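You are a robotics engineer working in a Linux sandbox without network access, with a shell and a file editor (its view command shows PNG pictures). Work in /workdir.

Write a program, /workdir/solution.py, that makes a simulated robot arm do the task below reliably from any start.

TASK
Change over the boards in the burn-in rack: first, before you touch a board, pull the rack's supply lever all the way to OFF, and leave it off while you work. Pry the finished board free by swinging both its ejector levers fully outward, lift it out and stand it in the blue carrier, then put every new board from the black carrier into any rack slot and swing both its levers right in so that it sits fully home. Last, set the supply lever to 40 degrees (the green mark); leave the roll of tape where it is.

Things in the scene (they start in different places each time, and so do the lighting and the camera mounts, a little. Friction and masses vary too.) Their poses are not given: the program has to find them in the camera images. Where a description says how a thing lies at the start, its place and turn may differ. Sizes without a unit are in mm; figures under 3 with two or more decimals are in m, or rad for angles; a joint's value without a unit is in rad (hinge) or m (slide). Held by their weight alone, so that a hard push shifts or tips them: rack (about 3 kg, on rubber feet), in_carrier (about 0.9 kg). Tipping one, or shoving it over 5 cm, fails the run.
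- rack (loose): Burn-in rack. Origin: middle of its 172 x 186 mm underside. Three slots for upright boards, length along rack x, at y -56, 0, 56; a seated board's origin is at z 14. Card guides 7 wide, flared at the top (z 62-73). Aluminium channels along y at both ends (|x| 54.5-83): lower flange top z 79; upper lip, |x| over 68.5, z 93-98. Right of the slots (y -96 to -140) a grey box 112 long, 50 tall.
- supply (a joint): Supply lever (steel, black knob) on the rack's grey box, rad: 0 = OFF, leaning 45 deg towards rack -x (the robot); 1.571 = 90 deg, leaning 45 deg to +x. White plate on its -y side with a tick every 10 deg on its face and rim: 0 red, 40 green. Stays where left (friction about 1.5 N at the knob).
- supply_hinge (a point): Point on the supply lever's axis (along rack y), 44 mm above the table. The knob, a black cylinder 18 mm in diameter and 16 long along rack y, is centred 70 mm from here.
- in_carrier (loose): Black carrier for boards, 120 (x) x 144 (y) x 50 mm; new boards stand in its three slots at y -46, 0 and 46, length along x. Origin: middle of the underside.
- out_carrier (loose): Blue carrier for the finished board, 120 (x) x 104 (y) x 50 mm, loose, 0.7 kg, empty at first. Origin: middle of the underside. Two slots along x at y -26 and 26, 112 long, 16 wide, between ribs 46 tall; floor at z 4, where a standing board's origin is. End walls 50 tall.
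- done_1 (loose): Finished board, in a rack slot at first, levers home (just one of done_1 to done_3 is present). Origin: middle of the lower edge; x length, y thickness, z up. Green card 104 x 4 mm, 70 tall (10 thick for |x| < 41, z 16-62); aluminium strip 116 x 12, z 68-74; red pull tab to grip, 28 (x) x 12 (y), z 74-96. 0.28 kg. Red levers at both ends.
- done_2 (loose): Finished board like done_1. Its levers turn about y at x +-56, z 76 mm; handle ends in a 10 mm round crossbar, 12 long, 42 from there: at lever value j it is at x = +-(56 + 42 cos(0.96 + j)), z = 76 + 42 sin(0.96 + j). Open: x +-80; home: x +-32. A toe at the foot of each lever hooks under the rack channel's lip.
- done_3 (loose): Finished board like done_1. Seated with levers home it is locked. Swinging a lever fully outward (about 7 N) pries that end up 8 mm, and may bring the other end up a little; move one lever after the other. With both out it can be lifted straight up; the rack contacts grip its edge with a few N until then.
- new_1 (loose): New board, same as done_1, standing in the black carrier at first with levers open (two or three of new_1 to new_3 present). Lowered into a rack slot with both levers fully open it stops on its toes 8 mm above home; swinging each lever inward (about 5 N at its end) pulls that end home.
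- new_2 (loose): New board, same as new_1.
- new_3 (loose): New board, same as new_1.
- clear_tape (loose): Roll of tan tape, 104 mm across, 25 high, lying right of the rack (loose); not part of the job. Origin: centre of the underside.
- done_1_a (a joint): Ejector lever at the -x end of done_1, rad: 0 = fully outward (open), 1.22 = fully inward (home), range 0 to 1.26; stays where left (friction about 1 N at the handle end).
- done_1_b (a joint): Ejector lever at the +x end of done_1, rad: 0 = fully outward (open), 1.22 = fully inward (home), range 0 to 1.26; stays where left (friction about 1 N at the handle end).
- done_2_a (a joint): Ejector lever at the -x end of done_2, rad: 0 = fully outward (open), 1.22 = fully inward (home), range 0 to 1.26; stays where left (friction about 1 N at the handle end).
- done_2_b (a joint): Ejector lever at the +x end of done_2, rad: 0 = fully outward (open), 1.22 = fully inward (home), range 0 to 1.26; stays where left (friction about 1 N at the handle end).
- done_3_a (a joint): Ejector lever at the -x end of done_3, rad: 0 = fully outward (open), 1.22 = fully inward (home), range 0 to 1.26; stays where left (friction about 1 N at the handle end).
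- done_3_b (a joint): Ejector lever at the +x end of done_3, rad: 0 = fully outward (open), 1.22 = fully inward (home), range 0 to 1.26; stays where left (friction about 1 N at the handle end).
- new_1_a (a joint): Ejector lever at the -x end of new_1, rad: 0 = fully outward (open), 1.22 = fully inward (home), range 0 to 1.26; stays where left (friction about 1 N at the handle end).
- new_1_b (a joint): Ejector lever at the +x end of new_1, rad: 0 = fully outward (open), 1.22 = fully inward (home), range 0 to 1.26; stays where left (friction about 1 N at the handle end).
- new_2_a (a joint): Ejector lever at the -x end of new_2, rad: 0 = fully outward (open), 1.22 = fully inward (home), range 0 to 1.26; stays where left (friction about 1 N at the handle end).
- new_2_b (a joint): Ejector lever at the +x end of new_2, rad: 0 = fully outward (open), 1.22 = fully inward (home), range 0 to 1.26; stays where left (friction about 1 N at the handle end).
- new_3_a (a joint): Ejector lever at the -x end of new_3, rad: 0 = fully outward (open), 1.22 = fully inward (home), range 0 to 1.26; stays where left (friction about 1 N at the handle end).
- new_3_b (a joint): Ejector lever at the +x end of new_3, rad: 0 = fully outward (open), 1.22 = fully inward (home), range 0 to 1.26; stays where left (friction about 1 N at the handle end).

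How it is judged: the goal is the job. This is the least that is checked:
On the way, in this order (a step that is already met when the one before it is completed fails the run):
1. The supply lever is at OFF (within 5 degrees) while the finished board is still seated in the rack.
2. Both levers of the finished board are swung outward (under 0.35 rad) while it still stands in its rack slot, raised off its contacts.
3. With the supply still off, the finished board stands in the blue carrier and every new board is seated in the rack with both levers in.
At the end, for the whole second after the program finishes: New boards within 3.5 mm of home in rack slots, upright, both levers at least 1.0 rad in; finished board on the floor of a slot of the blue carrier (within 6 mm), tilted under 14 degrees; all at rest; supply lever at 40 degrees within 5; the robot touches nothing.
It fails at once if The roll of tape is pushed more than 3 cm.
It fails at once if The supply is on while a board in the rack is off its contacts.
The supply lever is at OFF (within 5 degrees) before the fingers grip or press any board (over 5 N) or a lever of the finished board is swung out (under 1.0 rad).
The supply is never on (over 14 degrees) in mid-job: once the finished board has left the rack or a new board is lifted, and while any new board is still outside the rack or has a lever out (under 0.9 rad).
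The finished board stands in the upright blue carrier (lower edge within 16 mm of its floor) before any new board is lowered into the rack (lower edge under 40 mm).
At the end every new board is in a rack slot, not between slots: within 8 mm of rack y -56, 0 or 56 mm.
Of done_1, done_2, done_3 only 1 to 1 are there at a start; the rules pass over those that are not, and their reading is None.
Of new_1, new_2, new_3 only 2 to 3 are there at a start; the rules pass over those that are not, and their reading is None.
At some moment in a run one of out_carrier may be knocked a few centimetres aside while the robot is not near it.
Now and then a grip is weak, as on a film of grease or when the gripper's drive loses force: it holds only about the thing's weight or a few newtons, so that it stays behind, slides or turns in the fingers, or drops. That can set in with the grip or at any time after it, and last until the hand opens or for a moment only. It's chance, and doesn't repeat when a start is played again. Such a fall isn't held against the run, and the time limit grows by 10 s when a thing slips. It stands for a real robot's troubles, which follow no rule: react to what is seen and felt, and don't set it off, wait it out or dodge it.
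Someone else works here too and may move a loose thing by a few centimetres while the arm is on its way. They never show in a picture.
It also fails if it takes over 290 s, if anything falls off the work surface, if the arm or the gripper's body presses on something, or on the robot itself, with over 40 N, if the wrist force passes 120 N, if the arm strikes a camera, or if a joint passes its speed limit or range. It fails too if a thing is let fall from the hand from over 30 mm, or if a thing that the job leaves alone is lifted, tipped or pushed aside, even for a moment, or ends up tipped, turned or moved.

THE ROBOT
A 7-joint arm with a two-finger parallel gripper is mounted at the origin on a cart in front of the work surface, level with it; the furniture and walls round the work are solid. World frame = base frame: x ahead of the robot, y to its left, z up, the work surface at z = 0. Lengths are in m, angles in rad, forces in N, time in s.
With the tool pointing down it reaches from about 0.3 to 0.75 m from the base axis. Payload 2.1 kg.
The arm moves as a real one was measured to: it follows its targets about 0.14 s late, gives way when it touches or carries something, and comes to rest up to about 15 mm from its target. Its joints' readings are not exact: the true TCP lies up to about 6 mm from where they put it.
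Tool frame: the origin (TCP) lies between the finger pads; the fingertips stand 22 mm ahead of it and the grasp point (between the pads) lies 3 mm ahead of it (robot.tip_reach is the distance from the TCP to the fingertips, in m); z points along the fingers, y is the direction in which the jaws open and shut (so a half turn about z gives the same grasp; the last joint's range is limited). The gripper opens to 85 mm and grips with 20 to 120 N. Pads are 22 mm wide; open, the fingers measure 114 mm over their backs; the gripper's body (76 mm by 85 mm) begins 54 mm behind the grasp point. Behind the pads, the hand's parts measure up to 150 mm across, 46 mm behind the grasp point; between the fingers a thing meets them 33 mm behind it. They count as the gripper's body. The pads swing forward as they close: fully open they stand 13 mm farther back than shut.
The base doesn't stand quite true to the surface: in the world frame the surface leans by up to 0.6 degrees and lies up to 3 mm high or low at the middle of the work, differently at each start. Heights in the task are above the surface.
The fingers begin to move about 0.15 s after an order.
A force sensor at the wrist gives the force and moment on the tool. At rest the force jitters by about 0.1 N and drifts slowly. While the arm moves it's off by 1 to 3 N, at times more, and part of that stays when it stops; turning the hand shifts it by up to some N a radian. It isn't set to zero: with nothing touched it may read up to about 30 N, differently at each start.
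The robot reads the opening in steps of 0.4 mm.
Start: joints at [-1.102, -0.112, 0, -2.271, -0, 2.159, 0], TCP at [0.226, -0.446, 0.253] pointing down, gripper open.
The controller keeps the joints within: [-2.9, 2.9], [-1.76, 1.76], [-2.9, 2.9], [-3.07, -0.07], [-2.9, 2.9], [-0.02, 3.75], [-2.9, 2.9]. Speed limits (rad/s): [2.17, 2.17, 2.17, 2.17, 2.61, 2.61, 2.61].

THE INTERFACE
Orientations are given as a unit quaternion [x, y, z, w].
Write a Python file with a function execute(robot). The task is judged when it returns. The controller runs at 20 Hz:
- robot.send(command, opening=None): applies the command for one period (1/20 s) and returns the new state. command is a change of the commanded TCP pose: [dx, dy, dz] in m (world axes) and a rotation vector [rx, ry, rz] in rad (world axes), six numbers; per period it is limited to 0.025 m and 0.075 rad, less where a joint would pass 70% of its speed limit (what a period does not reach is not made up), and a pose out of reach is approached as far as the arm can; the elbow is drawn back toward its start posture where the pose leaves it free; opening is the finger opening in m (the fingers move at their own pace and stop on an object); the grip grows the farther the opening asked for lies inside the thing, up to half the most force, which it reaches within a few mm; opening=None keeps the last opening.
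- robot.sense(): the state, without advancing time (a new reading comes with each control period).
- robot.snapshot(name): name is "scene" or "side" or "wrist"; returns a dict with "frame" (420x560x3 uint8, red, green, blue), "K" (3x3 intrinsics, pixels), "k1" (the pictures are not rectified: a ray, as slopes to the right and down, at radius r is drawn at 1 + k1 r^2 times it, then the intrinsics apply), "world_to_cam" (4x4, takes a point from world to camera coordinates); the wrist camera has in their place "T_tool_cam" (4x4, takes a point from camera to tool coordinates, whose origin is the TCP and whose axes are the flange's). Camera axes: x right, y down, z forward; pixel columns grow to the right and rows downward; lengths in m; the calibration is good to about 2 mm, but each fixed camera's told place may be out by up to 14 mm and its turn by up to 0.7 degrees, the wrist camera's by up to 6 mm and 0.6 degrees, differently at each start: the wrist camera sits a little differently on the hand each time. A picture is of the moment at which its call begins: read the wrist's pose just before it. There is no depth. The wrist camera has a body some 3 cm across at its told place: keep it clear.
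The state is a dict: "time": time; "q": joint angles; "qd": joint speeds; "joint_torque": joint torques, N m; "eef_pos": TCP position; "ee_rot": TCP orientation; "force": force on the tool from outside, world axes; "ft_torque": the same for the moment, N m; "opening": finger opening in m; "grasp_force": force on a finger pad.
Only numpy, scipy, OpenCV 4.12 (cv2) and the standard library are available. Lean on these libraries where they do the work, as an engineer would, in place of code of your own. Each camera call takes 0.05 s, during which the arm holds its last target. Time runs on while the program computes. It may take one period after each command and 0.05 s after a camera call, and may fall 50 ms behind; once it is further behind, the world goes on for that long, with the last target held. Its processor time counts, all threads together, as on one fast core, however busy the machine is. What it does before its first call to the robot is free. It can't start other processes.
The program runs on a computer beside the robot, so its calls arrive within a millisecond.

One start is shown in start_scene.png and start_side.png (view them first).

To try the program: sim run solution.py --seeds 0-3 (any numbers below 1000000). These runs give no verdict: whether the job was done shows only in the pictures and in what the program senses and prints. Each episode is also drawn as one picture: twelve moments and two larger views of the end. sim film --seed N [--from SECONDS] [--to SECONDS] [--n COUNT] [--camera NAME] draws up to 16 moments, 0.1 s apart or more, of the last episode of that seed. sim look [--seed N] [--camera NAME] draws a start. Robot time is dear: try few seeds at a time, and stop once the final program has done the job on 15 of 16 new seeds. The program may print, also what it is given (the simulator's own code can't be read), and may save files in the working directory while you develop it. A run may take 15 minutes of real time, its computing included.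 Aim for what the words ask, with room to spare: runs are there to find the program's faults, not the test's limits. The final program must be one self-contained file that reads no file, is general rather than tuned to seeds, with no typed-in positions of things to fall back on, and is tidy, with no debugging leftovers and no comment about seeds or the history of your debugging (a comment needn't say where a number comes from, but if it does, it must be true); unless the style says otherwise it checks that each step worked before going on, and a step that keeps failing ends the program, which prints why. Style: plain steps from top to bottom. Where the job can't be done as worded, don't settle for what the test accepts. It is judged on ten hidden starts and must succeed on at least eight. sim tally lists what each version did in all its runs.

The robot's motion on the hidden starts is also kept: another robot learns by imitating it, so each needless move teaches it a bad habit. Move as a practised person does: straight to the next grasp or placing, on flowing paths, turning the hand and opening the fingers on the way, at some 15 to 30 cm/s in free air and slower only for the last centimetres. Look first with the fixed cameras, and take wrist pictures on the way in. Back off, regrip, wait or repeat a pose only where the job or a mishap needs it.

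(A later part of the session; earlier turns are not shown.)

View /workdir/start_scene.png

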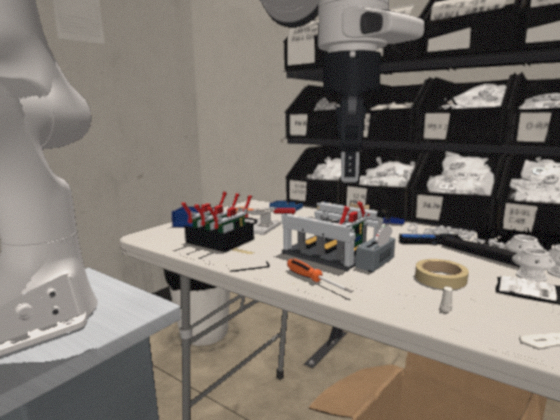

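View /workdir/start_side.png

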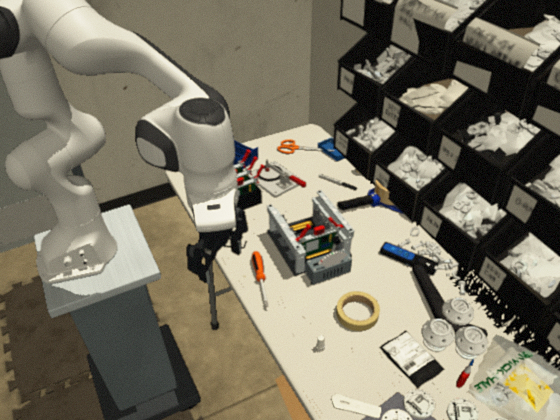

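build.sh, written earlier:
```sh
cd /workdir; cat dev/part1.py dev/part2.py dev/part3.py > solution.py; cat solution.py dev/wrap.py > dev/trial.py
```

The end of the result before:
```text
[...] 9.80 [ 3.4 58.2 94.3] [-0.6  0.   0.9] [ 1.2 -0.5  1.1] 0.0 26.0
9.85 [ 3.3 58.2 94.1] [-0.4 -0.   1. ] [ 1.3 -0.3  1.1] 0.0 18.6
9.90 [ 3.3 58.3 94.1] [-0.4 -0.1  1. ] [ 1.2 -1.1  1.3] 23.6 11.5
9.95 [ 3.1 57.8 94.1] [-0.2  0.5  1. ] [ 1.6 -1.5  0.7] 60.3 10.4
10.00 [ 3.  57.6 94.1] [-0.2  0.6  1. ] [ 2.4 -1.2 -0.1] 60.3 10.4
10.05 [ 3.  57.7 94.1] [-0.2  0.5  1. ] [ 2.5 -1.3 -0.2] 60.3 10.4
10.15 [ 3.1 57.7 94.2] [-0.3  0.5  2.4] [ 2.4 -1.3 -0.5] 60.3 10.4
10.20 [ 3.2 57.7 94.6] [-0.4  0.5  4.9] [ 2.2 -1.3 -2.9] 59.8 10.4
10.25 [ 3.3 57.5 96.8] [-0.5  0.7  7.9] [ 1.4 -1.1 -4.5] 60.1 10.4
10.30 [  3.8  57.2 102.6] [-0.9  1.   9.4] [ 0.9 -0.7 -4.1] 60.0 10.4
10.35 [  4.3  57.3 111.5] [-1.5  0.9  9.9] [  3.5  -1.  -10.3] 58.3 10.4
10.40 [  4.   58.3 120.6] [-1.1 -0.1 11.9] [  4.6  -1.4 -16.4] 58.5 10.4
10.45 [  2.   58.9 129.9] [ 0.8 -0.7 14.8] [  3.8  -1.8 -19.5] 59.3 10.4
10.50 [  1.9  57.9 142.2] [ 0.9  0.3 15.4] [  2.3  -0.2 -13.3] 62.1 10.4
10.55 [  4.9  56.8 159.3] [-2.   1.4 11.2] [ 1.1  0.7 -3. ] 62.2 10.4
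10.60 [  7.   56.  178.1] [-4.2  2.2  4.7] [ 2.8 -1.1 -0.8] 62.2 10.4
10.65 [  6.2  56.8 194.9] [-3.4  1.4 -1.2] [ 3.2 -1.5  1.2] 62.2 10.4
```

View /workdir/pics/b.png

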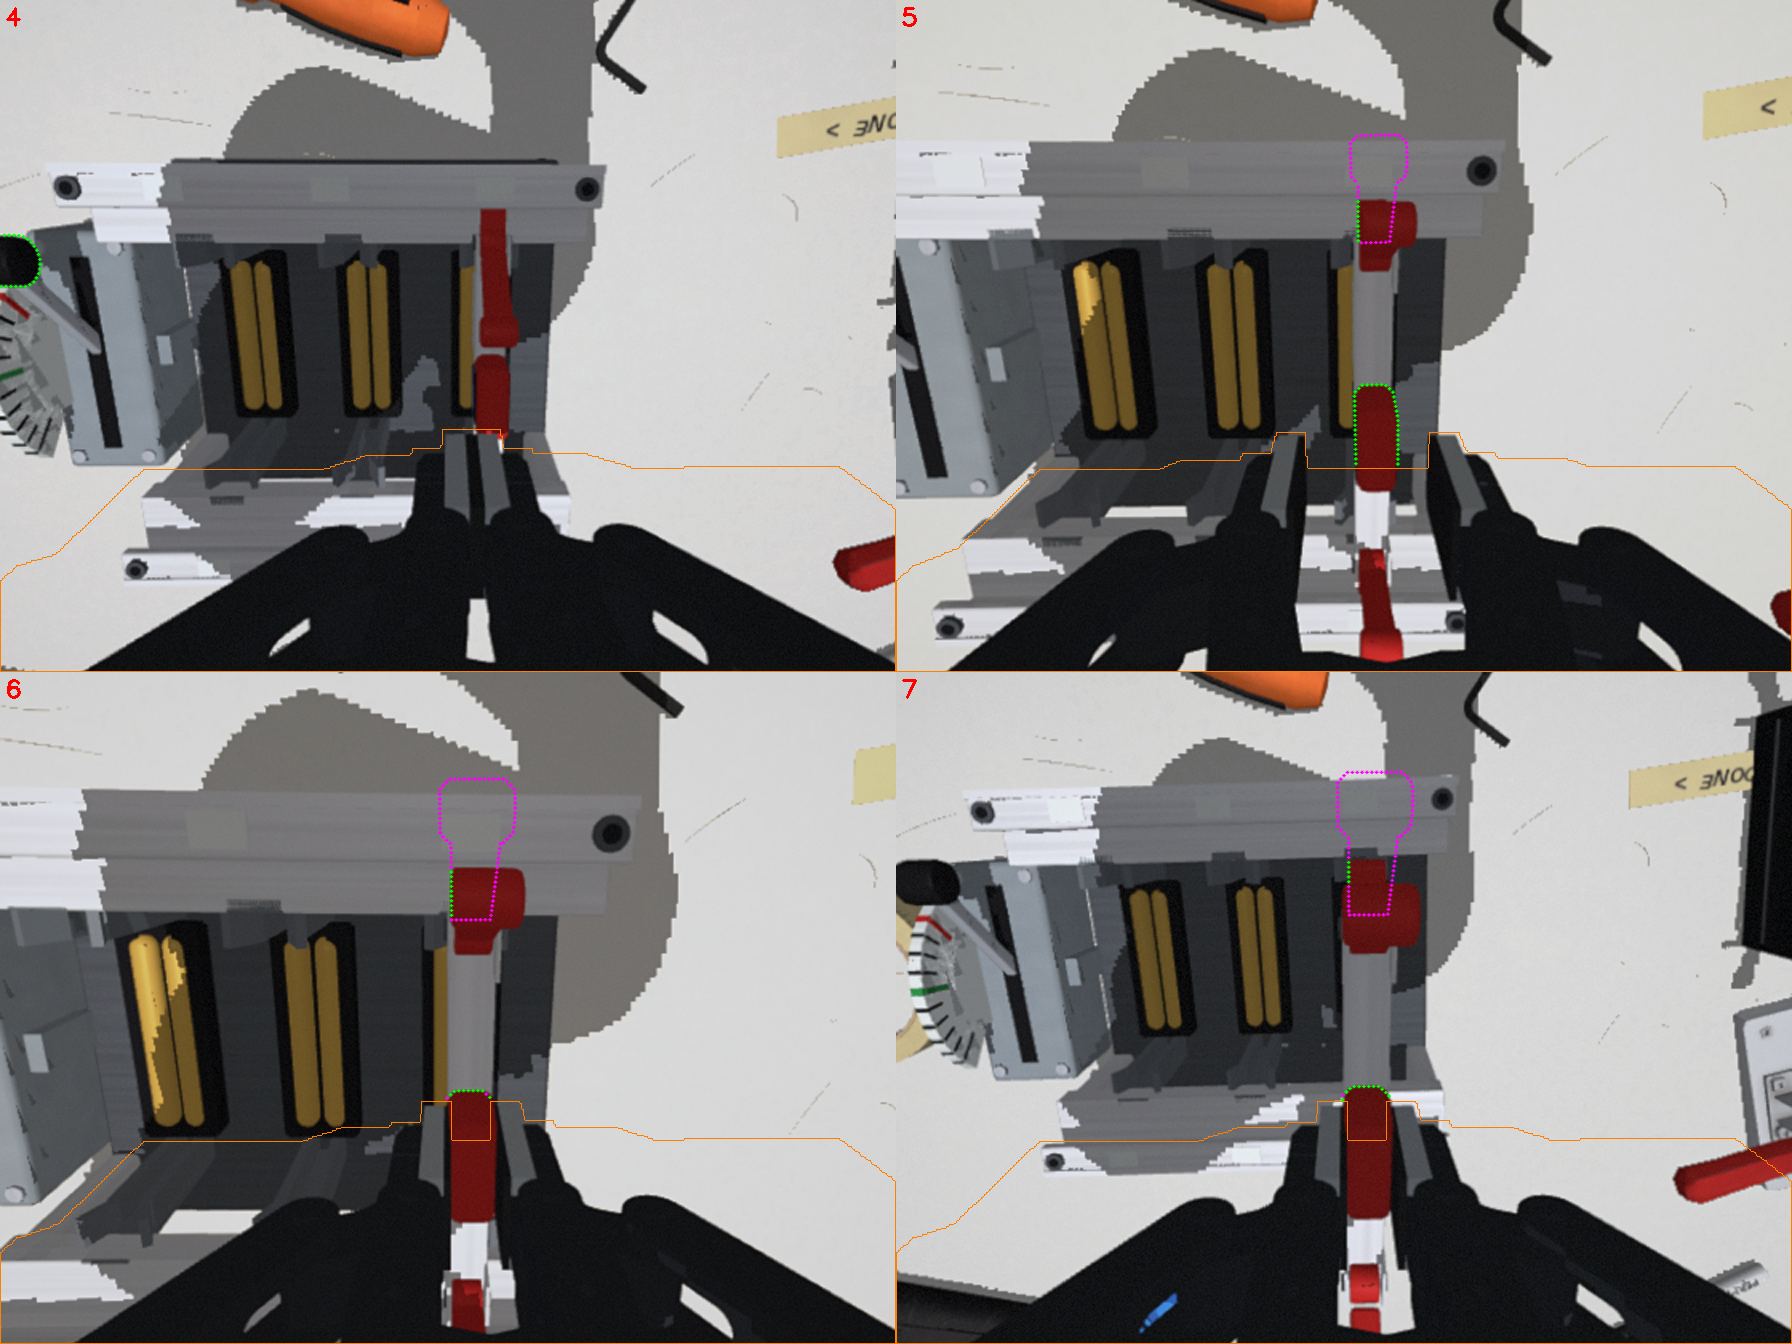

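```bash
cd /workdir; cat dev/part1.py dev/part2.py > dev/probe4.py; cat >> dev/probe4.py <<'E'
import pickle
class Rec:
    def __init__(s,r):s.r=r;s.tip_reach=r.tip_reach;s.L=[]
    def sense(s):return s.r.sense()
    def send(s,c,o=None):x=s.r.send(c,o);s.L.append((np.array(c),x));return x
def execute(robot):
    r=Rec(robot);a=Arm(r)
    for g in [(.5,-.3,.25),(.5,-.3,.2),(.5,-.3,.25),(.45,-.3,.25),(.5,-.3,.25),(.5,-.25,.25),(.5,-.3,.25),(.5,-.3,.23),(.48,0,.2)]:
        a.go(np.r_[g,0,0,0])
        for i in range(8):a.step()
    pickle.dump(r.L,open('/workdir/data/id.pkl','wb'))
E
sim run dev/probe4.py --seeds 0 | head -3
cat > dev/a.py <<'E'
import pickle,numpy as np
from plot import plot
from surr import *
from scipy.optimize import least_squares
np.set_printoptions(precision=3,suppress=True,linewidth=150)
L=pickle.load(open('data/id.pkl','rb'));r=Surr(kn=.035);p=r.p.copy();Rm=R.from_matrix(r.R);C=[];CR=[];X=[]
for c,s in L:
    p=p+c[:3];Rm=R.from_rotvec(c[3:])*Rm;C.append(p);CR.append(Rm.as_quat());X.append(r.send(c)['eef_pos'])
S=[l[1] for l in L];t=np.array([s['time'] for s in S]);c=np.array(C);p=np.array([s['eef_pos'] for s in S]);X=np.array(X);q=np.array([s['q'] for s in S]);qd=np.array([s['qd'] for s in S]);tau=np.array([s['joint_torque'] for s in S]);cr=R.from_quat(CR)
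k=(t>2)&(t<10)
plot([(n,t[k],np.c_[c[k,i],p[k,i],X[k,i]]*1e3) for i,n in enumerate('xyz')],'pics/a.png',H=350)
E=lambda k:(lambda i:np.c_[c[i]-p,(cr[i]*R.from_quat([s['ee_rot'] for s in S]).inv()).as_rotvec()])(np.maximum(np.arange(len(t))-k,0))
es=[E(k) for k in range(4)]
J=np.array([jac(a,b) for a,b in zip(q,p)]);Jf=np.array([jac(a,fk(a)[-1][:3,3]+.107*fk(a)[-1][:3,2]) for a in q])
MG=[dyn(a) for a in q];M=np.array([m[0] for m in MG]);g=np.array([m[1] for m in MG])
def res(x):
    JT=Jf.transpose(0,2,1);K=np.diag([40,30,50,25,35,25,10.])+JT@np.diag([400]*3+[15]*3)@Jf;D=x[0]*np.diag([4,6,5,5,3,2,1.])+x[1]*JT@np.diag([37]*3+[2]*3)@Jf
    u=tau-g+x[5:12]+x[12]*J[:,2]+np.einsum('nij,nj->ni',D,qd)
    r=np.einsum('nij,nj->ni',J,np.linalg.solve(K,u[...,None])[...,0])-(es[0]+sum(x[2+k]*(es[k+1]-es[0]) for k in range(3)))
    return (r*[1e3,1e3,1e3,200,200,200]).ravel()
r=least_squares(res,np.r_[1,1,.5,0,0,np.zeros(8)]);print(r.x,r.fun.std())
qdd=np.gradient(qd,t,axis=0);Mq=np.einsum('nij,nj->ni',M,qdd)
for i in range(7):
    k=abs(qd[:,i])>.03;A=np.c_[Mq[:,i],qdd[:,i],np.sign(qd[:,i]),qd[:,i],np.ones(len(t))][k]
    if k.sum()>10:print(i,np.linalg.lstsq(A,(tau-g)[k,i])[0],M[100,i,i])
E
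python3 dev/a.py
```

View /workdir/pics/a.png

```text
seed 0: ran (11.9 s)
  peaks (forces smoothed over 0.04 s; joint_speed as a share of its limit): {'wrist_N': 2.52, 'joint_speed': 0.31}
seed 0 drawn, picture: /workdir/pics/film_32_0.png
[ 1.042  0.977  0.512 -0.001 -0.009  0.071  0.192  0.36  -0.13  -0.033 -0.028  0.101  0.914] 0.612341858466226
0 [ 0.887  0.352  0.925 -0.845 -0.306] 1.5306163234539587
1 [ 0.991  0.256  1.373  0.565 -0.864] 2.229656646038532
2 [ 0.979 -0.     0.752 -0.973 -0.368] 1.511925541781869
3 [1.028 0.08  0.797 0.151 0.214] 1.2043799367449384
4 [ 1.126 -0.059  1.117 -0.707  0.029] 0.13648492894146075
5 [ 1.072 -0.032  0.493 -0.013 -0.064] 0.16781897390643502
6 [ 0.514 -0.015  0.393 -0.061  0.012] 0.10709465196736095
```

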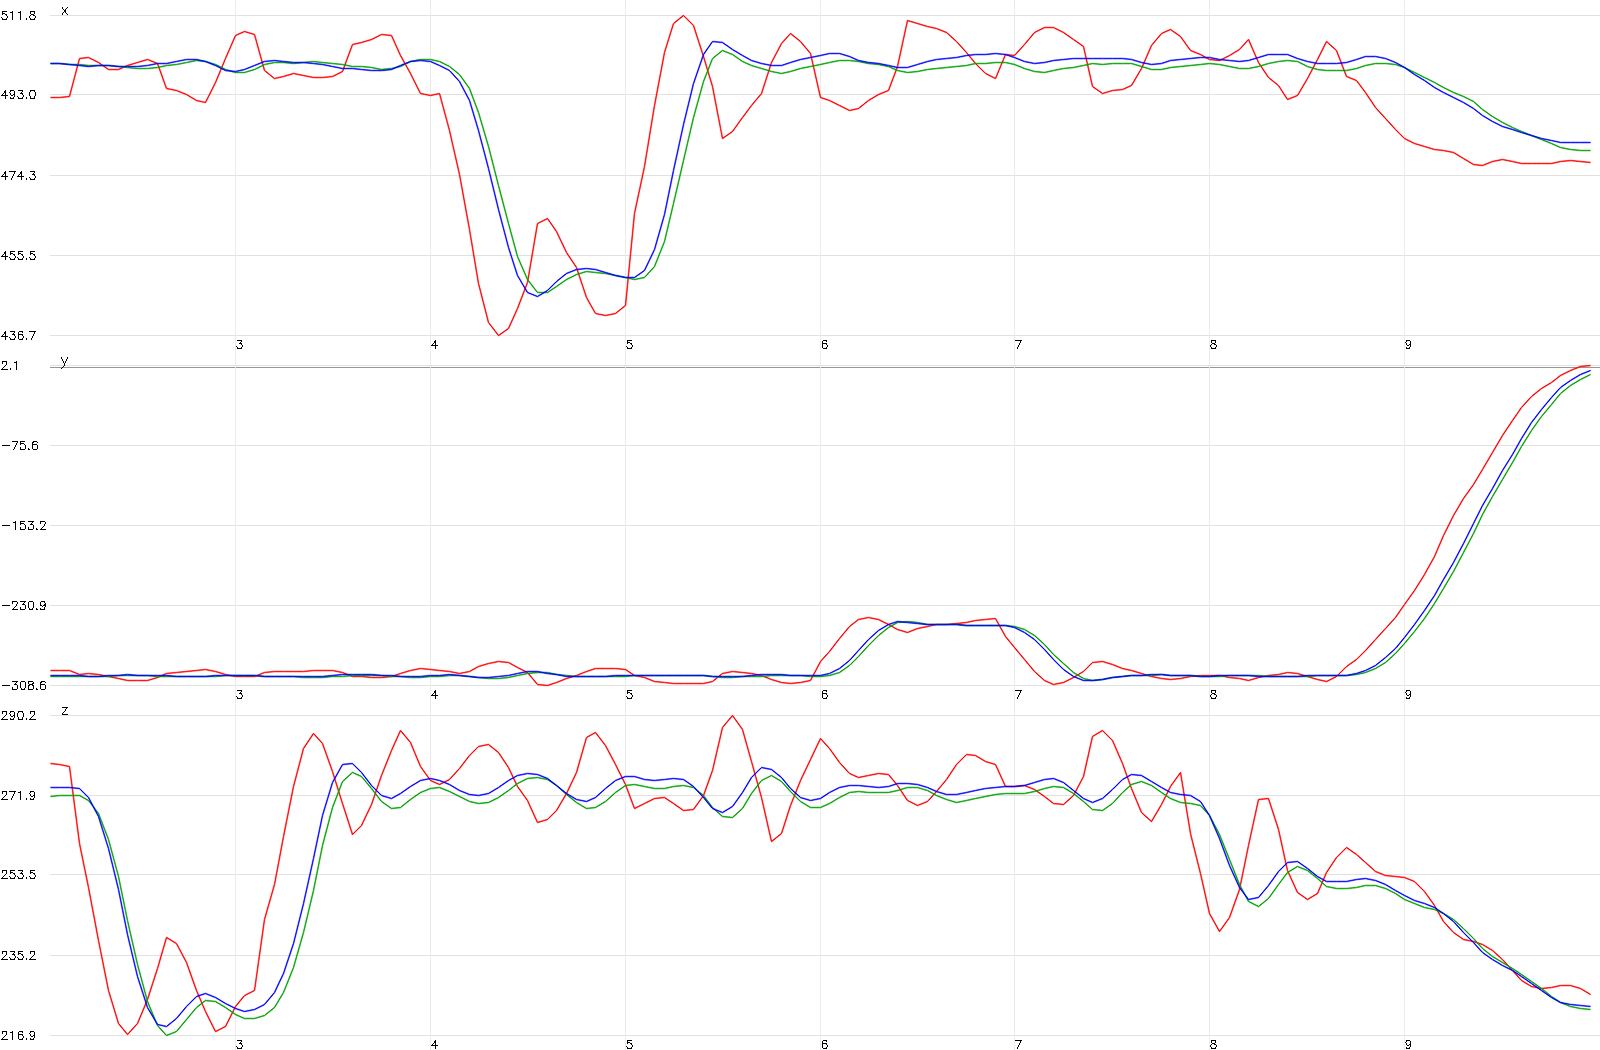

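```bash
cd /workdir; export OMP_NUM_THREADS=1 OPENBLAS_NUM_THREADS=1
python3 - <<'E'
s=open('dev/surr.py').read()
s=s.replace("qq=qa+(s.qc-qa)*(k+.5)/n","u=(k+.5)/n-s.delay/.05;qq=qa+((s.qc-qa) if u>0 else (qa-s.qb))*u").replace("s.t+=.05;","s.qb=qa;s.t+=.05;").replace("s.t=0;","s.t=0;s.qb=s.q.copy();s.delay=delay;").replace("fext=None)","fext=None,delay=.022)").replace("M,_=dyn(s.q);","M,_=dyn(s.q);M=M+np.diag([.2,.2,0,.08,0,0,0]);").replace("kn=.05,","kn=.035,")
s=s.replace("    def send(","    def snapshot(s): s.send(np.zeros(6))\n    def send(")
open('dev/surr.py','w').write(s)
s=open('dev/part2.py').read()
a=s.index("        frames = [");b=s.index("        command /=")
s=s[:a]+'''        P=PP
        def frame(ahead):
            return matrix(self.planned(ahead)) @ self.flip

        def velocity(ahead):
            return difference(frame(ahead + PERIOD / 2), frame(ahead - PERIOD / 2)) / PERIOD

        error = difference(frame(0), self.tcp())
        now, soon, later = velocity(0), velocity(P[0]), velocity(P[0]+PERIOD)
        J, J_flange = jacobians(self.state["q"], self.state["eef_pos"])
        inverse, actual = np.linalg.pinv(J), J @ self.state["qd"]
        wanted = inverse @ (soon + P[1] * error - actual) + self.state["qd"]
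        self.sliding += (np.sign(wanted) - self.sliding) * np.minimum(1, np.abs(wanted) * PERIOD / P[2])
        torque = (P[3] * JOINT_FRICTION * self.sliding
                  + (JOINT_DAMPING + J_flange.T @ FLANGE_DAMPING @ J_flange) @ inverse @ soon)
        self.integral += P[4] * PERIOD * np.clip(error, -WINDUP, WINDUP)
        self.integral = np.clip(self.integral, -5 * WINDUP, 5 * WINDUP)
        lead = (J @ np.linalg.solve(JOINT_STIFFNESS + J_flange.T @ FLANGE_STIFFNESS @ J_flange, torque)
                + P[5] * (later - soon) / PERIOD + P[6] * (now - actual)
                + np.repeat(P[7:9],3) * np.clip(error, -3 * WINDUP, 3 * WINDUP) + self.integral)

        command = difference(frame(P[9]), self.target) + lead
'''+s[b:]
s=s.replace("np.sqrt(5.8 * length / 1.0)","np.sqrt(5.8 * length / 0.6)").replace("np.sqrt(turn), 0.3)","np.sqrt(turn), 0.45)")
open('dev/tune_arm.py','w').write('from part1 import *\n'+s+'''
from surr import Surr
def trial(P,fs,delay):
    global PP;PP=P
    F=[np.zeros(3),np.zeros(3)]
    def fext(t,p,v):F[1]=F[1]+.08*(F[0]-F[1]);return F[1]
    r=Surr(fs=fs,delay=delay,fext=fext);a=Arm(r);L=[];s0=a.step;tag=[0]
    def st():s0();L.append((tag[0],*((a.planned()-a.pose())*[1e3,1e3,1e3,100,100,50]),*(a.target[:3,3]-a.planned(.15)[:3])*1e3))
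    a.step=st
    for g,sp,w,k,f in [((.53,-.33,.2,0),FAST,25,.05,'s'),((.57,-.38,.155,0),FAST,12,.2,0),((.57,-.38,.1,0),MEDIUM,3,1,0),((.48,-.39,.1,0),.13,0,1,0),((.49,-.39,.16,0),FAST,30,.2,0),((.52,-.27,.165,0),FAST,15,.2,'s'),((.52,-.27,.12,0),MEDIUM,2,2,0),((.46,-.275,.125,0),SLOW,0,1,(6,0,0)),((.52,-.27,.125,0),MEDIUM,3,1,0),((.52,-.27,.095,0),.15,0,2,'w'),((.52,-.27,.22,0),.26,30,1,(0,0,-2.7)),((.45,.2,.22,1.2),FAST,20,.05,(0,0,-2.7)),((.45,.2,.18,1.2),FAST,10,.5,'s'),((.452,.198,.165,1.2),FAST,3,2,0),((.452,.198,.1,1.2),.14,0,3,'w'),((.452,.198,.2,1.2),FAST,50,.5,0),((.55,-.2,.22,0),FAST,25,.05,0),((.55,-.2,.18,0),FAST,10,.5,'s'),((.551,-.199,.165,0),FAST,3,2,0),((.551,-.199,.1,0),.14,0,3,'w')]:
        tag[0]=k;F[0]=np.array(f,float) if isinstance(f,tuple) else np.zeros(3)
        a.go(np.r_[g[:3],0,0,g[3]],speed=sp,within=w)
        if f=='s':r.snapshot()
        if f=='w':
            for i in range(10):a.step()
    return np.array(L)
def cost(P):
    c=0
    try:
        for fs,d in((1,.022),(.85,.032)):
            L=trial(P,fs,d);c+=np.sum(L[:,:1]*L[:,1:7]**2)/L[:,0].sum()+.06*np.mean(np.diff(L[:,7:],2,axis=0)**2)*3
    except Exception as e:return 1e6
    return c/2
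if __name__=='__main__':
    from multiprocessing import Pool
    P=np.array([.08,4,.002,.9,2,.008,.08,1.2,.7,.085]);mu=np.log(P);sg=np.array([.2,.5,.5,.15,.4,.3,.4,.4,.4,.1]);rng=np.random.default_rng(0)
    print(cost(P),cost(np.array([.05,6,.002,.9,2.5,.008,.08,2,1,.075])))
    with Pool(4) as pl:
        for it in range(14):
            X=mu+sg*rng.normal(size=(32,10));c=np.array(pl.map(cost,np.exp(X)));b=X[np.argsort(c)[:8]];sg=.7*sg+.3*np.sqrt(((b-mu)**2).mean(0));mu=b.mean(0);print(c.min().round(2),np.exp(mu).round(4).tolist(),flush=True)
    from plot import plot
    L=trial(np.exp(mu),1,.022);t=np.arange(len(L))*.05;plot([('tag',t,L[:,0]),('e',t,L[:,1:4]),('r',t,L[:,4:7]),('c',t,L[:,7:])],'pics/a.png')
''')
E
python3 dev/a.py >/dev/null; cp pics/a.png pics/b.png; time python3 dev/tune_arm.py
```

View /workdir/pics/a.png

```text
5.359474854897188 6.612120080328673
3.39 [0.078, 2.9829, 0.0022, 0.9128, 1.7603, 0.0094, 0.1027, 1.6372, 0.542, 0.0883]
3.21 [0.0837, 3.4531, 0.0021, 0.8882, 1.9345, 0.0099, 0.0974, 1.8007, 0.6162, 0.0894]
3.24 [0.0869, 3.4247, 0.0015, 0.843, 1.9252, 0.0107, 0.0991, 1.7336, 0.5504, 0.0912]
2.98 [0.0843, 3.8626, 0.0013, 0.8518, 1.7656, 0.0112, 0.0997, 1.8182, 0.5717, 0.0924]
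3.12 [0.0924, 4.0994, 0.0014, 0.8068, 2.0474, 0.0096, 0.1057, 1.9275, 0.5434, 0.0926]
3.13 [0.0984, 5.1615, 0.0015, 0.7635, 1.8502, 0.0083, 0.1231, 1.9323, 0.6001, 0.0892]
2.99 [0.0924, 5.796, 0.0017, 0.7632, 2.0526, 0.01, 0.1162, 1.8536, 0.5901, 0.0901]
2.72 [0.0881, 6.4257, 0.0017, 0.7783, 2.529, 0.0104, 0.1105, 1.8329, 0.5971, 0.0898]
2.83 [0.0859, 5.9216, 0.0016, 0.7539, 3.1226, 0.0116, 0.1104, 1.8153, 0.6058, 0.0906]
2.51 [0.0854, 5.6686, 0.0017, 0.7523, 3.4083, 0.0115, 0.119, 1.9009, 0.6585, 0.0927]
2.52 [0.0836, 4.8901, 0.0018, 0.763, 4.4694, 0.012, 0.1192, 1.8935, 0.7546, 0.0913]
2.37 [0.0806, 6.0811, 0.0021, 0.78, 6.0073, 0.0119, 0.1276, 1.8804, 0.7171, 0.0902]
2.34 [0.0853, 6.6468, 0.0024, 0.7748, 6.3092, 0.012, 0.1232, 1.7796, 0.6826, 0.0894]
2.37 [0.0848, 7.8459, 0.0026, 0.7889, 7.3655, 0.012, 0.126, 1.7217, 0.6905, 0.0884]

real	2m55.978s
user	11m22.810s
sys	0m0.134s
```

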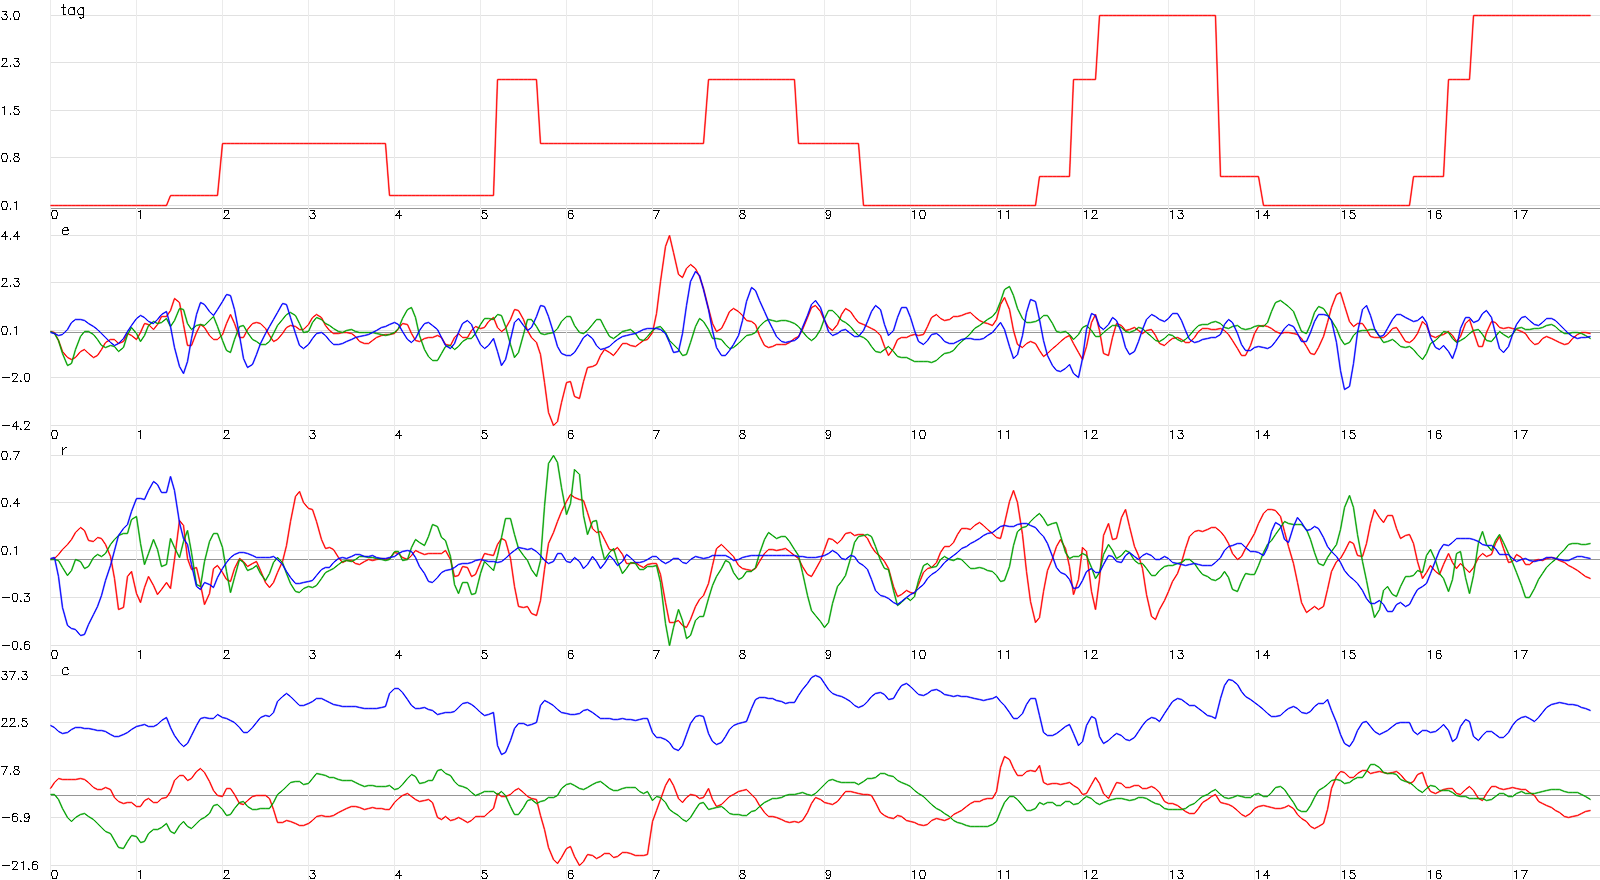

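```bash
cd /workdir; python3 - <<'E'
s=open('dev/part2.py').read()
a=s.index("        frames = [");b=s.index("        command /=")
s=s[:a]+'''
        def frame(ahead):
            return matrix(self.planned(ahead)) @ self.flip

        def velocity(ahead):
            return difference(frame(ahead + PERIOD / 2), frame(ahead - PERIOD / 2)) / PERIOD

        error = difference(frame(0), self.tcp())
        now, soon, later = velocity(0), velocity(LEAD_TIME), velocity(LEAD_TIME + PERIOD)
        J, J_flange = jacobians(self.state["q"], self.state["eef_pos"])
        inverse, actual = np.linalg.pinv(J), J @ self.state["qd"]

        # The target is set off by as much as the servo needs to overcome each joint's friction and damping.
        wanted = inverse @ (soon + 6.5 * error - actual) + self.state["qd"]
        self.sliding += (np.sign(wanted) - self.sliding) * np.minimum(1, np.abs(wanted) * PERIOD / 0.0024)
        torque = (0.78 * JOINT_FRICTION * self.sliding
                  + (JOINT_DAMPING + J_flange.T @ FLANGE_DAMPING @ J_flange) @ inverse @ soon)
        offset = J @ np.linalg.solve(JOINT_STIFFNESS + J_flange.T @ FLANGE_STIFFNESS @ J_flange, torque)

        self.integral += INTEGRAL_GAIN * PERIOD * np.clip(error, -WINDUP, WINDUP)
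        self.integral = np.clip(self.integral, -6 * WINDUP, 6 * WINDUP)
        offset += (INERTIA_GAIN * (later - soon) / PERIOD + SPEED_GAIN * (now - actual)
                   + ERROR_GAIN * np.clip(error, -3 * WINDUP, 3 * WINDUP) + self.integral)

        command = difference(frame(LEAD_TIME), self.target) + offset
'''+s[b:]
s=s.replace("FEEDBACK = np.array([2, 2, 2, 1, 1, 1])\n","\nLEAD_TIME = 0.088\nERROR_GAIN = np.array([1.8] * 3 + [0.7] * 3)\nINTEGRAL_GAIN, SPEED_GAIN, INERTIA_GAIN = 5.0, 0.115, 0.012\n")
s=s.replace("np.sqrt(5.8 * length / 1.0)","np.sqrt(5.8 * length / ACCELERATION)").replace("np.sqrt(turn), 0.3)","np.sqrt(turn), 0.45)")
s=s.replace("about half\n","about half\nACCELERATION = 0.6\n")
s=s.replace("        self.zero = np.mean(self.forces, 0)\n","        \"\"\"Take the present state as that of touching nothing.\"\"\"\n        self.zero, self.free_integral = np.mean(self.forces, 0), self.integral.copy()\n")
s=s.replace("        self.integral *= 0.3\n","        self.integral = self.free_integral.copy()\n")
open('dev/part2.py','w').write(s)
s=open('dev/part1.py').read()
a=s.index("    parts = [grid((-39, 39)");b=s.index("    return [(None, part) for part in parts]")
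s=s[:a]+'''    parts = []
    for s in SIDES:
        parts += [grid((-10, 11), (s * gap, s * (gap + 7.5)), (tip + 1, tip + 40)),
                  grid((-9, 9), (s * (gap + 2), s * (gap + 14)), (tip + 8, tip + 40)),
                  np.vstack([grid((-20, 20), (s * (gap + 1), s * (gap + 22)), (tip + 39, tip + 48)),
                             grid((-15, 15), (s * 7, s * (0.5 * gap + 54)), (80, 95))])]
'''+s[b:]
open('dev/part1.py','w').write(s)
s=open('dev/part3.py').read()
a=s.index("def crossbar_push");b=s.index("# ---------------------------------------------------------------- boards")
s=s[:a]+'''def crossbar_push(side, value, outward):
    """Where the fingertips are, in the rack's frame, when they touch the crossbar of a board's lever."""
    x, _ = lever_point(side, value)
    return x + side * (5 + PAD_HALF_WIDTH) * (-1 if outward else 1), np.interp(value, (0.6, LEVER_HOME), (124, 119))


def swing_lever(cell, slot, side, start, end):
    """Push a lever of the board in a slot from one value to another."""
    arm = cell.arm
    spots = [crossbar_push(side, value, end < start) for value in np.linspace(start, end, 4)]
    arm.start(*[shifted(cell.rack, x, slot, z) for x, z in spots], speed=SLOW)
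    arm.settle(tolerance=1.0, limit=14, timeout=0.8)
    arm.halt()


'''+s[b:]
s=s.replace("(LEVER_HOME, -0.03), (SEATED_Z, ON_TOES_Z))","LEVER_HOME, -0.06)").replace("(LEVER_HOME, -0.03), (SEATED_Z + 2, ON_TOES_Z))","LEVER_HOME, -0.06)").replace("(0, 1.26), (ON_TOES_Z, SEATED_Z))","0, 1.28)").replace("slot, ON_TOES_Z + z, OVER","slot, z, OVER")
s=s.replace("SEATED_Z + 107","SEATED_Z + 108").replace("    arm.settle(limit=7)\n","    arm.settle(limit=4.5, timeout=0.3)\n    arm.halt()\n").replace("shifted(arm.goal, 10, 0, 70), within=35","shifted(arm.goal, 25, 0, 70), within=35")
open('dev/part3.py','w').write(s)
E
sh dev/build.sh; sim run dev/trial.py --seeds 0; cat data/r21729.txt
```

```text
seed 0: ran (55.7 s)
  peaks (forces smoothed over 0.04 s; joint_speed as a share of its limit): {'wrist_N': 11.36, 'joint_speed': 0.41}; upsets: ['out_carrier knocked at 49.9 s']
  printed:
    key 21729
seed 0 drawn, picture: /workdir/pics/film_33_0.png
1 run
  0.00 #0 v1 calibrate_wrist_camera<job q=0.91 [4.03 1.5  2.82] [-0.23 -0.03  0.22] []
  0.00    v0 search search_rack<job s=0.44 [ 505. -200.    0.] [ 0.  0. -6.] []
  0.00    v0 search search_rack<job s=0.59 [ 495. -260.    0.] [ 0.  0. -6.] []
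  0.00    v0 search search_rack<job s=0.73 [ 490. -310.    0.] [ 0.  0. -6.] []
  1.35    v2 search search_rack<job s=0.42 [ 495.  -312.5    0. ] [ 0.  0. -6.] []
  1.35    v2 search search_rack<job s=0.75 [ 502.5 -257.5    0. ] [ 0.  0. -6.] []
  1.35    v2 search search_rack<job s=0.92 [ 497.5 -312.5    0. ] [ 0.  0. -6.] []
  1.35 #1 v2 see_rack<job q=0.96 [ 497.86 -312.46    0.78] [ 0.16  0.23 -5.91] []
  1.35 #2 v2 see_supply<job q=0.88 [64.02]
  1.35 >> push_supply
  2.95 << push_supply  F [ 4.02 -0.74  3.58] err [0. 0. 0.]
  2.95    v3 search job<execute s=0.78 [574. 264.   0.] [0. 0. 0.] []
  2.95    v3 search job<execute s=0.87 [440.  35.   4.] [ 0.  0. 30.] []
  4.45 #3 v4 see_rack<job q=0.83 [ 497.83 -312.98    1.31] [-0.2   0.3  -5.91] []
  4.45 #4 v4 see_supply<job q=0.00 [42.]
  5.00 >> swing_lever
  7.20 << swing_lever  F [ 3.71  0.5  10.61] err [0. 0. 0.]
  7.85 >> swing_lever
 10.05 << swing_lever  F [-3.7   0.5   0.04] err [0. 0. 0.]
 10.70 #5 v5 see_board<job q=0.83 [ 506.07 -257.46   22.98] [-0.19  0.34 -6.07] [0.01 0.  ]
 10.70 >> take_board
 12.30 #6 v6 see_held_board<take_board q=0.79 [ -0.21   0.05 -73.15] [ 0.    0.05 -0.02] [0.01 0.  ]
 13.05 #7 v7 see_held_board<take_board q=0.78 [ -0.02   0.07 -73.4 ] [ 0.    0.06 -0.02] [0. 0.]
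 13.05 << take_board  F [ 0.63 -0.22 -1.93] err [ 0.41  0.22 23.45]
 14.80 #8 v8 see_held_board<job q=0.78 [  0.16   0.   -73.68] [ 0.    0.03 -0.02] [-0.  0.]
 14.80    v8 search see_blue_carrier<job s=0.87 [580. 240.   0.] [0. 0. 0.] []
 14.80 #9 v8 see_blue_carrier<job q=0.96 [580.23 237.05  -0.9 ] [-0.16  0.3   3.14] []
 14.80 #10 v8 see_blue_carrier<job q=0.37 [571.61 244.43   0.37] [ 0.31  0.16 93.31] []
 15.90 #11 v9 see_held_board<job q=0.78 [  0.25   0.01 -73.87] [ 0.    0.02 -0.02] [-0.01  0.  ]
 15.90    v9 search see_blue_carrier<job s=0.77 [583.23 237.05   0.  ] [0. 0. 0.] []
 15.90 #12 v9 see_blue_carrier<job q=0.90 [580.5  234.51   1.76] [-0.18  0.36  3.47] []
 15.90 #13 v9 see_blue_carrier<job q=0.12 [574.54 239.93  -0.29] [ 0.33  0.16 91.07] []
 16.15 >> lower_board
 17.25 << lower_board 0.9491078058124908 F [-2.01 -0.75 10.08] err [0. 0. 0.]
 17.25 >> let_go
 17.50 << let_go  F [-0.35 -0.39  2.83] err [-1.05  0.38 -0.43]
 19.25    v10 search see_new_boards<job s=0.94 [452.5 -17.5   4. ] [0. 0. 6.] []
 19.25 #14 v10 see_board<see_new_boards q=0.87 [454.58 -16.28   3.81] [-0.14  0.34  2.88] [-0.   -0.01]
 19.25    v10 search see_new_boards<job s=0.93 [450.   77.5   4. ] [0. 0. 6.] []
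 19.25 #15 v10 see_board<see_new_boards q=0.82 [448.98  76.76   3.9 ] [-0.1   0.31  3.02] [-0.01 -0.01]
 19.25    v10 search see_new_boards<job s=0.92 [452.5  30.    4. ] [0. 0. 6.] []
 19.25 #16 v10 see_board<see_new_boards q=0.93 [452.25  30.27   4.03] [-0.12  0.32  2.94] [-0.  0.]
 19.90 #17 v11 see_board<job q=0.93 [454.76 -15.05   4.56] [-0.15  0.32  2.94] [-0.   -0.01]
 20.25 >> take_board
 21.80 #18 v12 see_held_board<take_board q=0.68 [ -0.43   0.13 -73.02] [ 0.    0.18 -0.02] [-0.   -0.01]
 22.60 #19 v13 see_held_board<take_board q=0.67 [ -0.69   0.12 -72.97] [ 0.    0.29 -0.03] [ 0.   -0.01]
 22.60 << take_board  F [-0.27  0.57 -2.39] err [ 0.5  -0.19 27.77]
 24.50 #20 v14 see_held_board<job q=0.69 [ -0.69   0.12 -73.06] [ 0.    0.35 -0.04] [-0.   -0.01]
 24.50 #21 v14 see_rack<job q=0.86 [ 497.88 -312.48    1.46] [ 0.24  0.32 -5.91] []
 24.80 >> lower_board
 26.05 << lower_board -1.9082500823732196 F [-0.11 -0.15  4.51] err [-0.36  0.03 -0.09]
 26.05 >> let_go
 26.30 << let_go  F [ 0.39 -0.23  3.39] err [-0.83 -0.14 -0.33]
 26.30 #22 v15 see_board<job q=0.81 [ 492.39 -368.3    21.88] [ 0.17  0.33 -5.96] [0.02 0.  ]
 28.15 >> swing_lever
 30.15 << swing_lever  F [-10.09   2.44   1.95] err [0. 0. 0.]
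 32.10 >> swing_lever
 33.45 << swing_lever  F [ 4.91 -0.67 -0.56] err [0. 0. 0.]
 34.05 #23 v16 see_board<job q=0.92 [ 490.34 -367.91   14.28] [ 0.24  0.27 -5.86] [1.25 1.21]
 35.70    v17 search see_new_boards<job s=0.84 [447.25  77.77   4.  ] [ 0.    0.   -0.06] []
 35.70 #24 v17 see_board<see_new_boards q=0.80 [448.55  78.28   3.18] [0.27 0.29 2.75] [-0.01  0.01]
 35.70    v17 search see_new_boards<job s=0.77 [377.25  30.27   4.  ] [ 0.    0.   -3.06] []
 35.70 #25 v17 see_board<see_new_boards q=0.46 [378.29  33.09  -1.05] [ 0.25  0.32 -2.04] [0.   0.03]
 35.70    v17 search see_new_boards<job s=0.53 [569.75  40.27   4.  ] [0.   0.   8.94] []
 36.30 #26 v18 see_board<job q=0.88 [449.34  77.4    4.63] [0.26 0.27 2.93] [-0.02 -0.  ]
 36.60 >> take_board
 37.90 #27 v19 see_held_board<take_board q=0.68 [ -0.74   0.14 -72.54] [ 0.    0.14 -0.04] [-0.02 -0.  ]
 38.70 #28 v20 see_held_board<take_board q=0.80 [ -1.22  -0.08 -75.16] [0.   0.12 0.01] [-0. -0.]
 38.70 << take_board  F [ 0.19 -0.11 -2.93] err [ 0.45  0.01 27.72]
 40.75 #29 v21 see_held_board<job q=0.78 [ -1.15   0.03 -76.04] [ 0.    0.09 -0.02] [-0. -0.]
 40.75 #30 v21 see_rack<job q=0.91 [ 498.06 -312.57    1.75] [ 0.24  0.28 -5.87] []
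 41.05 >> lower_board
 42.55 << lower_board -0.18274194036498048 F [-0.99  0.28  7.25] err [-0.47  0.16 -1.82]
 42.55 >> let_go
 42.80 << let_go  F [-0.12  0.33  3.16] err [-1.02 -0.09 -0.55]
 42.80 #31 v22 see_board<job q=0.81 [ 498.44 -312.69   22.49] [ 0.19  0.28 -5.82] [0.02 0.  ]
 44.65 >> swing_lever
 46.65 << swing_lever  F [-10.72   2.45   1.99] err [0. 0. 0.]
 48.60 >> swing_lever
 49.90 << swing_lever  F [ 4.47 -0.41 -0.59] err [0. 0. 0.]
 50.50 #32 v23 see_board<job q=0.91 [ 496.44 -312.72   14.85] [ 0.27  0.24 -5.87] [1.25 1.21]
 50.50 >> push_supply
 53.35 << push_supply  F [0.01 0.11 0.89] err [0. 0. 0.]
 54.35 #33 v24 see_supply<job q=1.00 [41.38]
```

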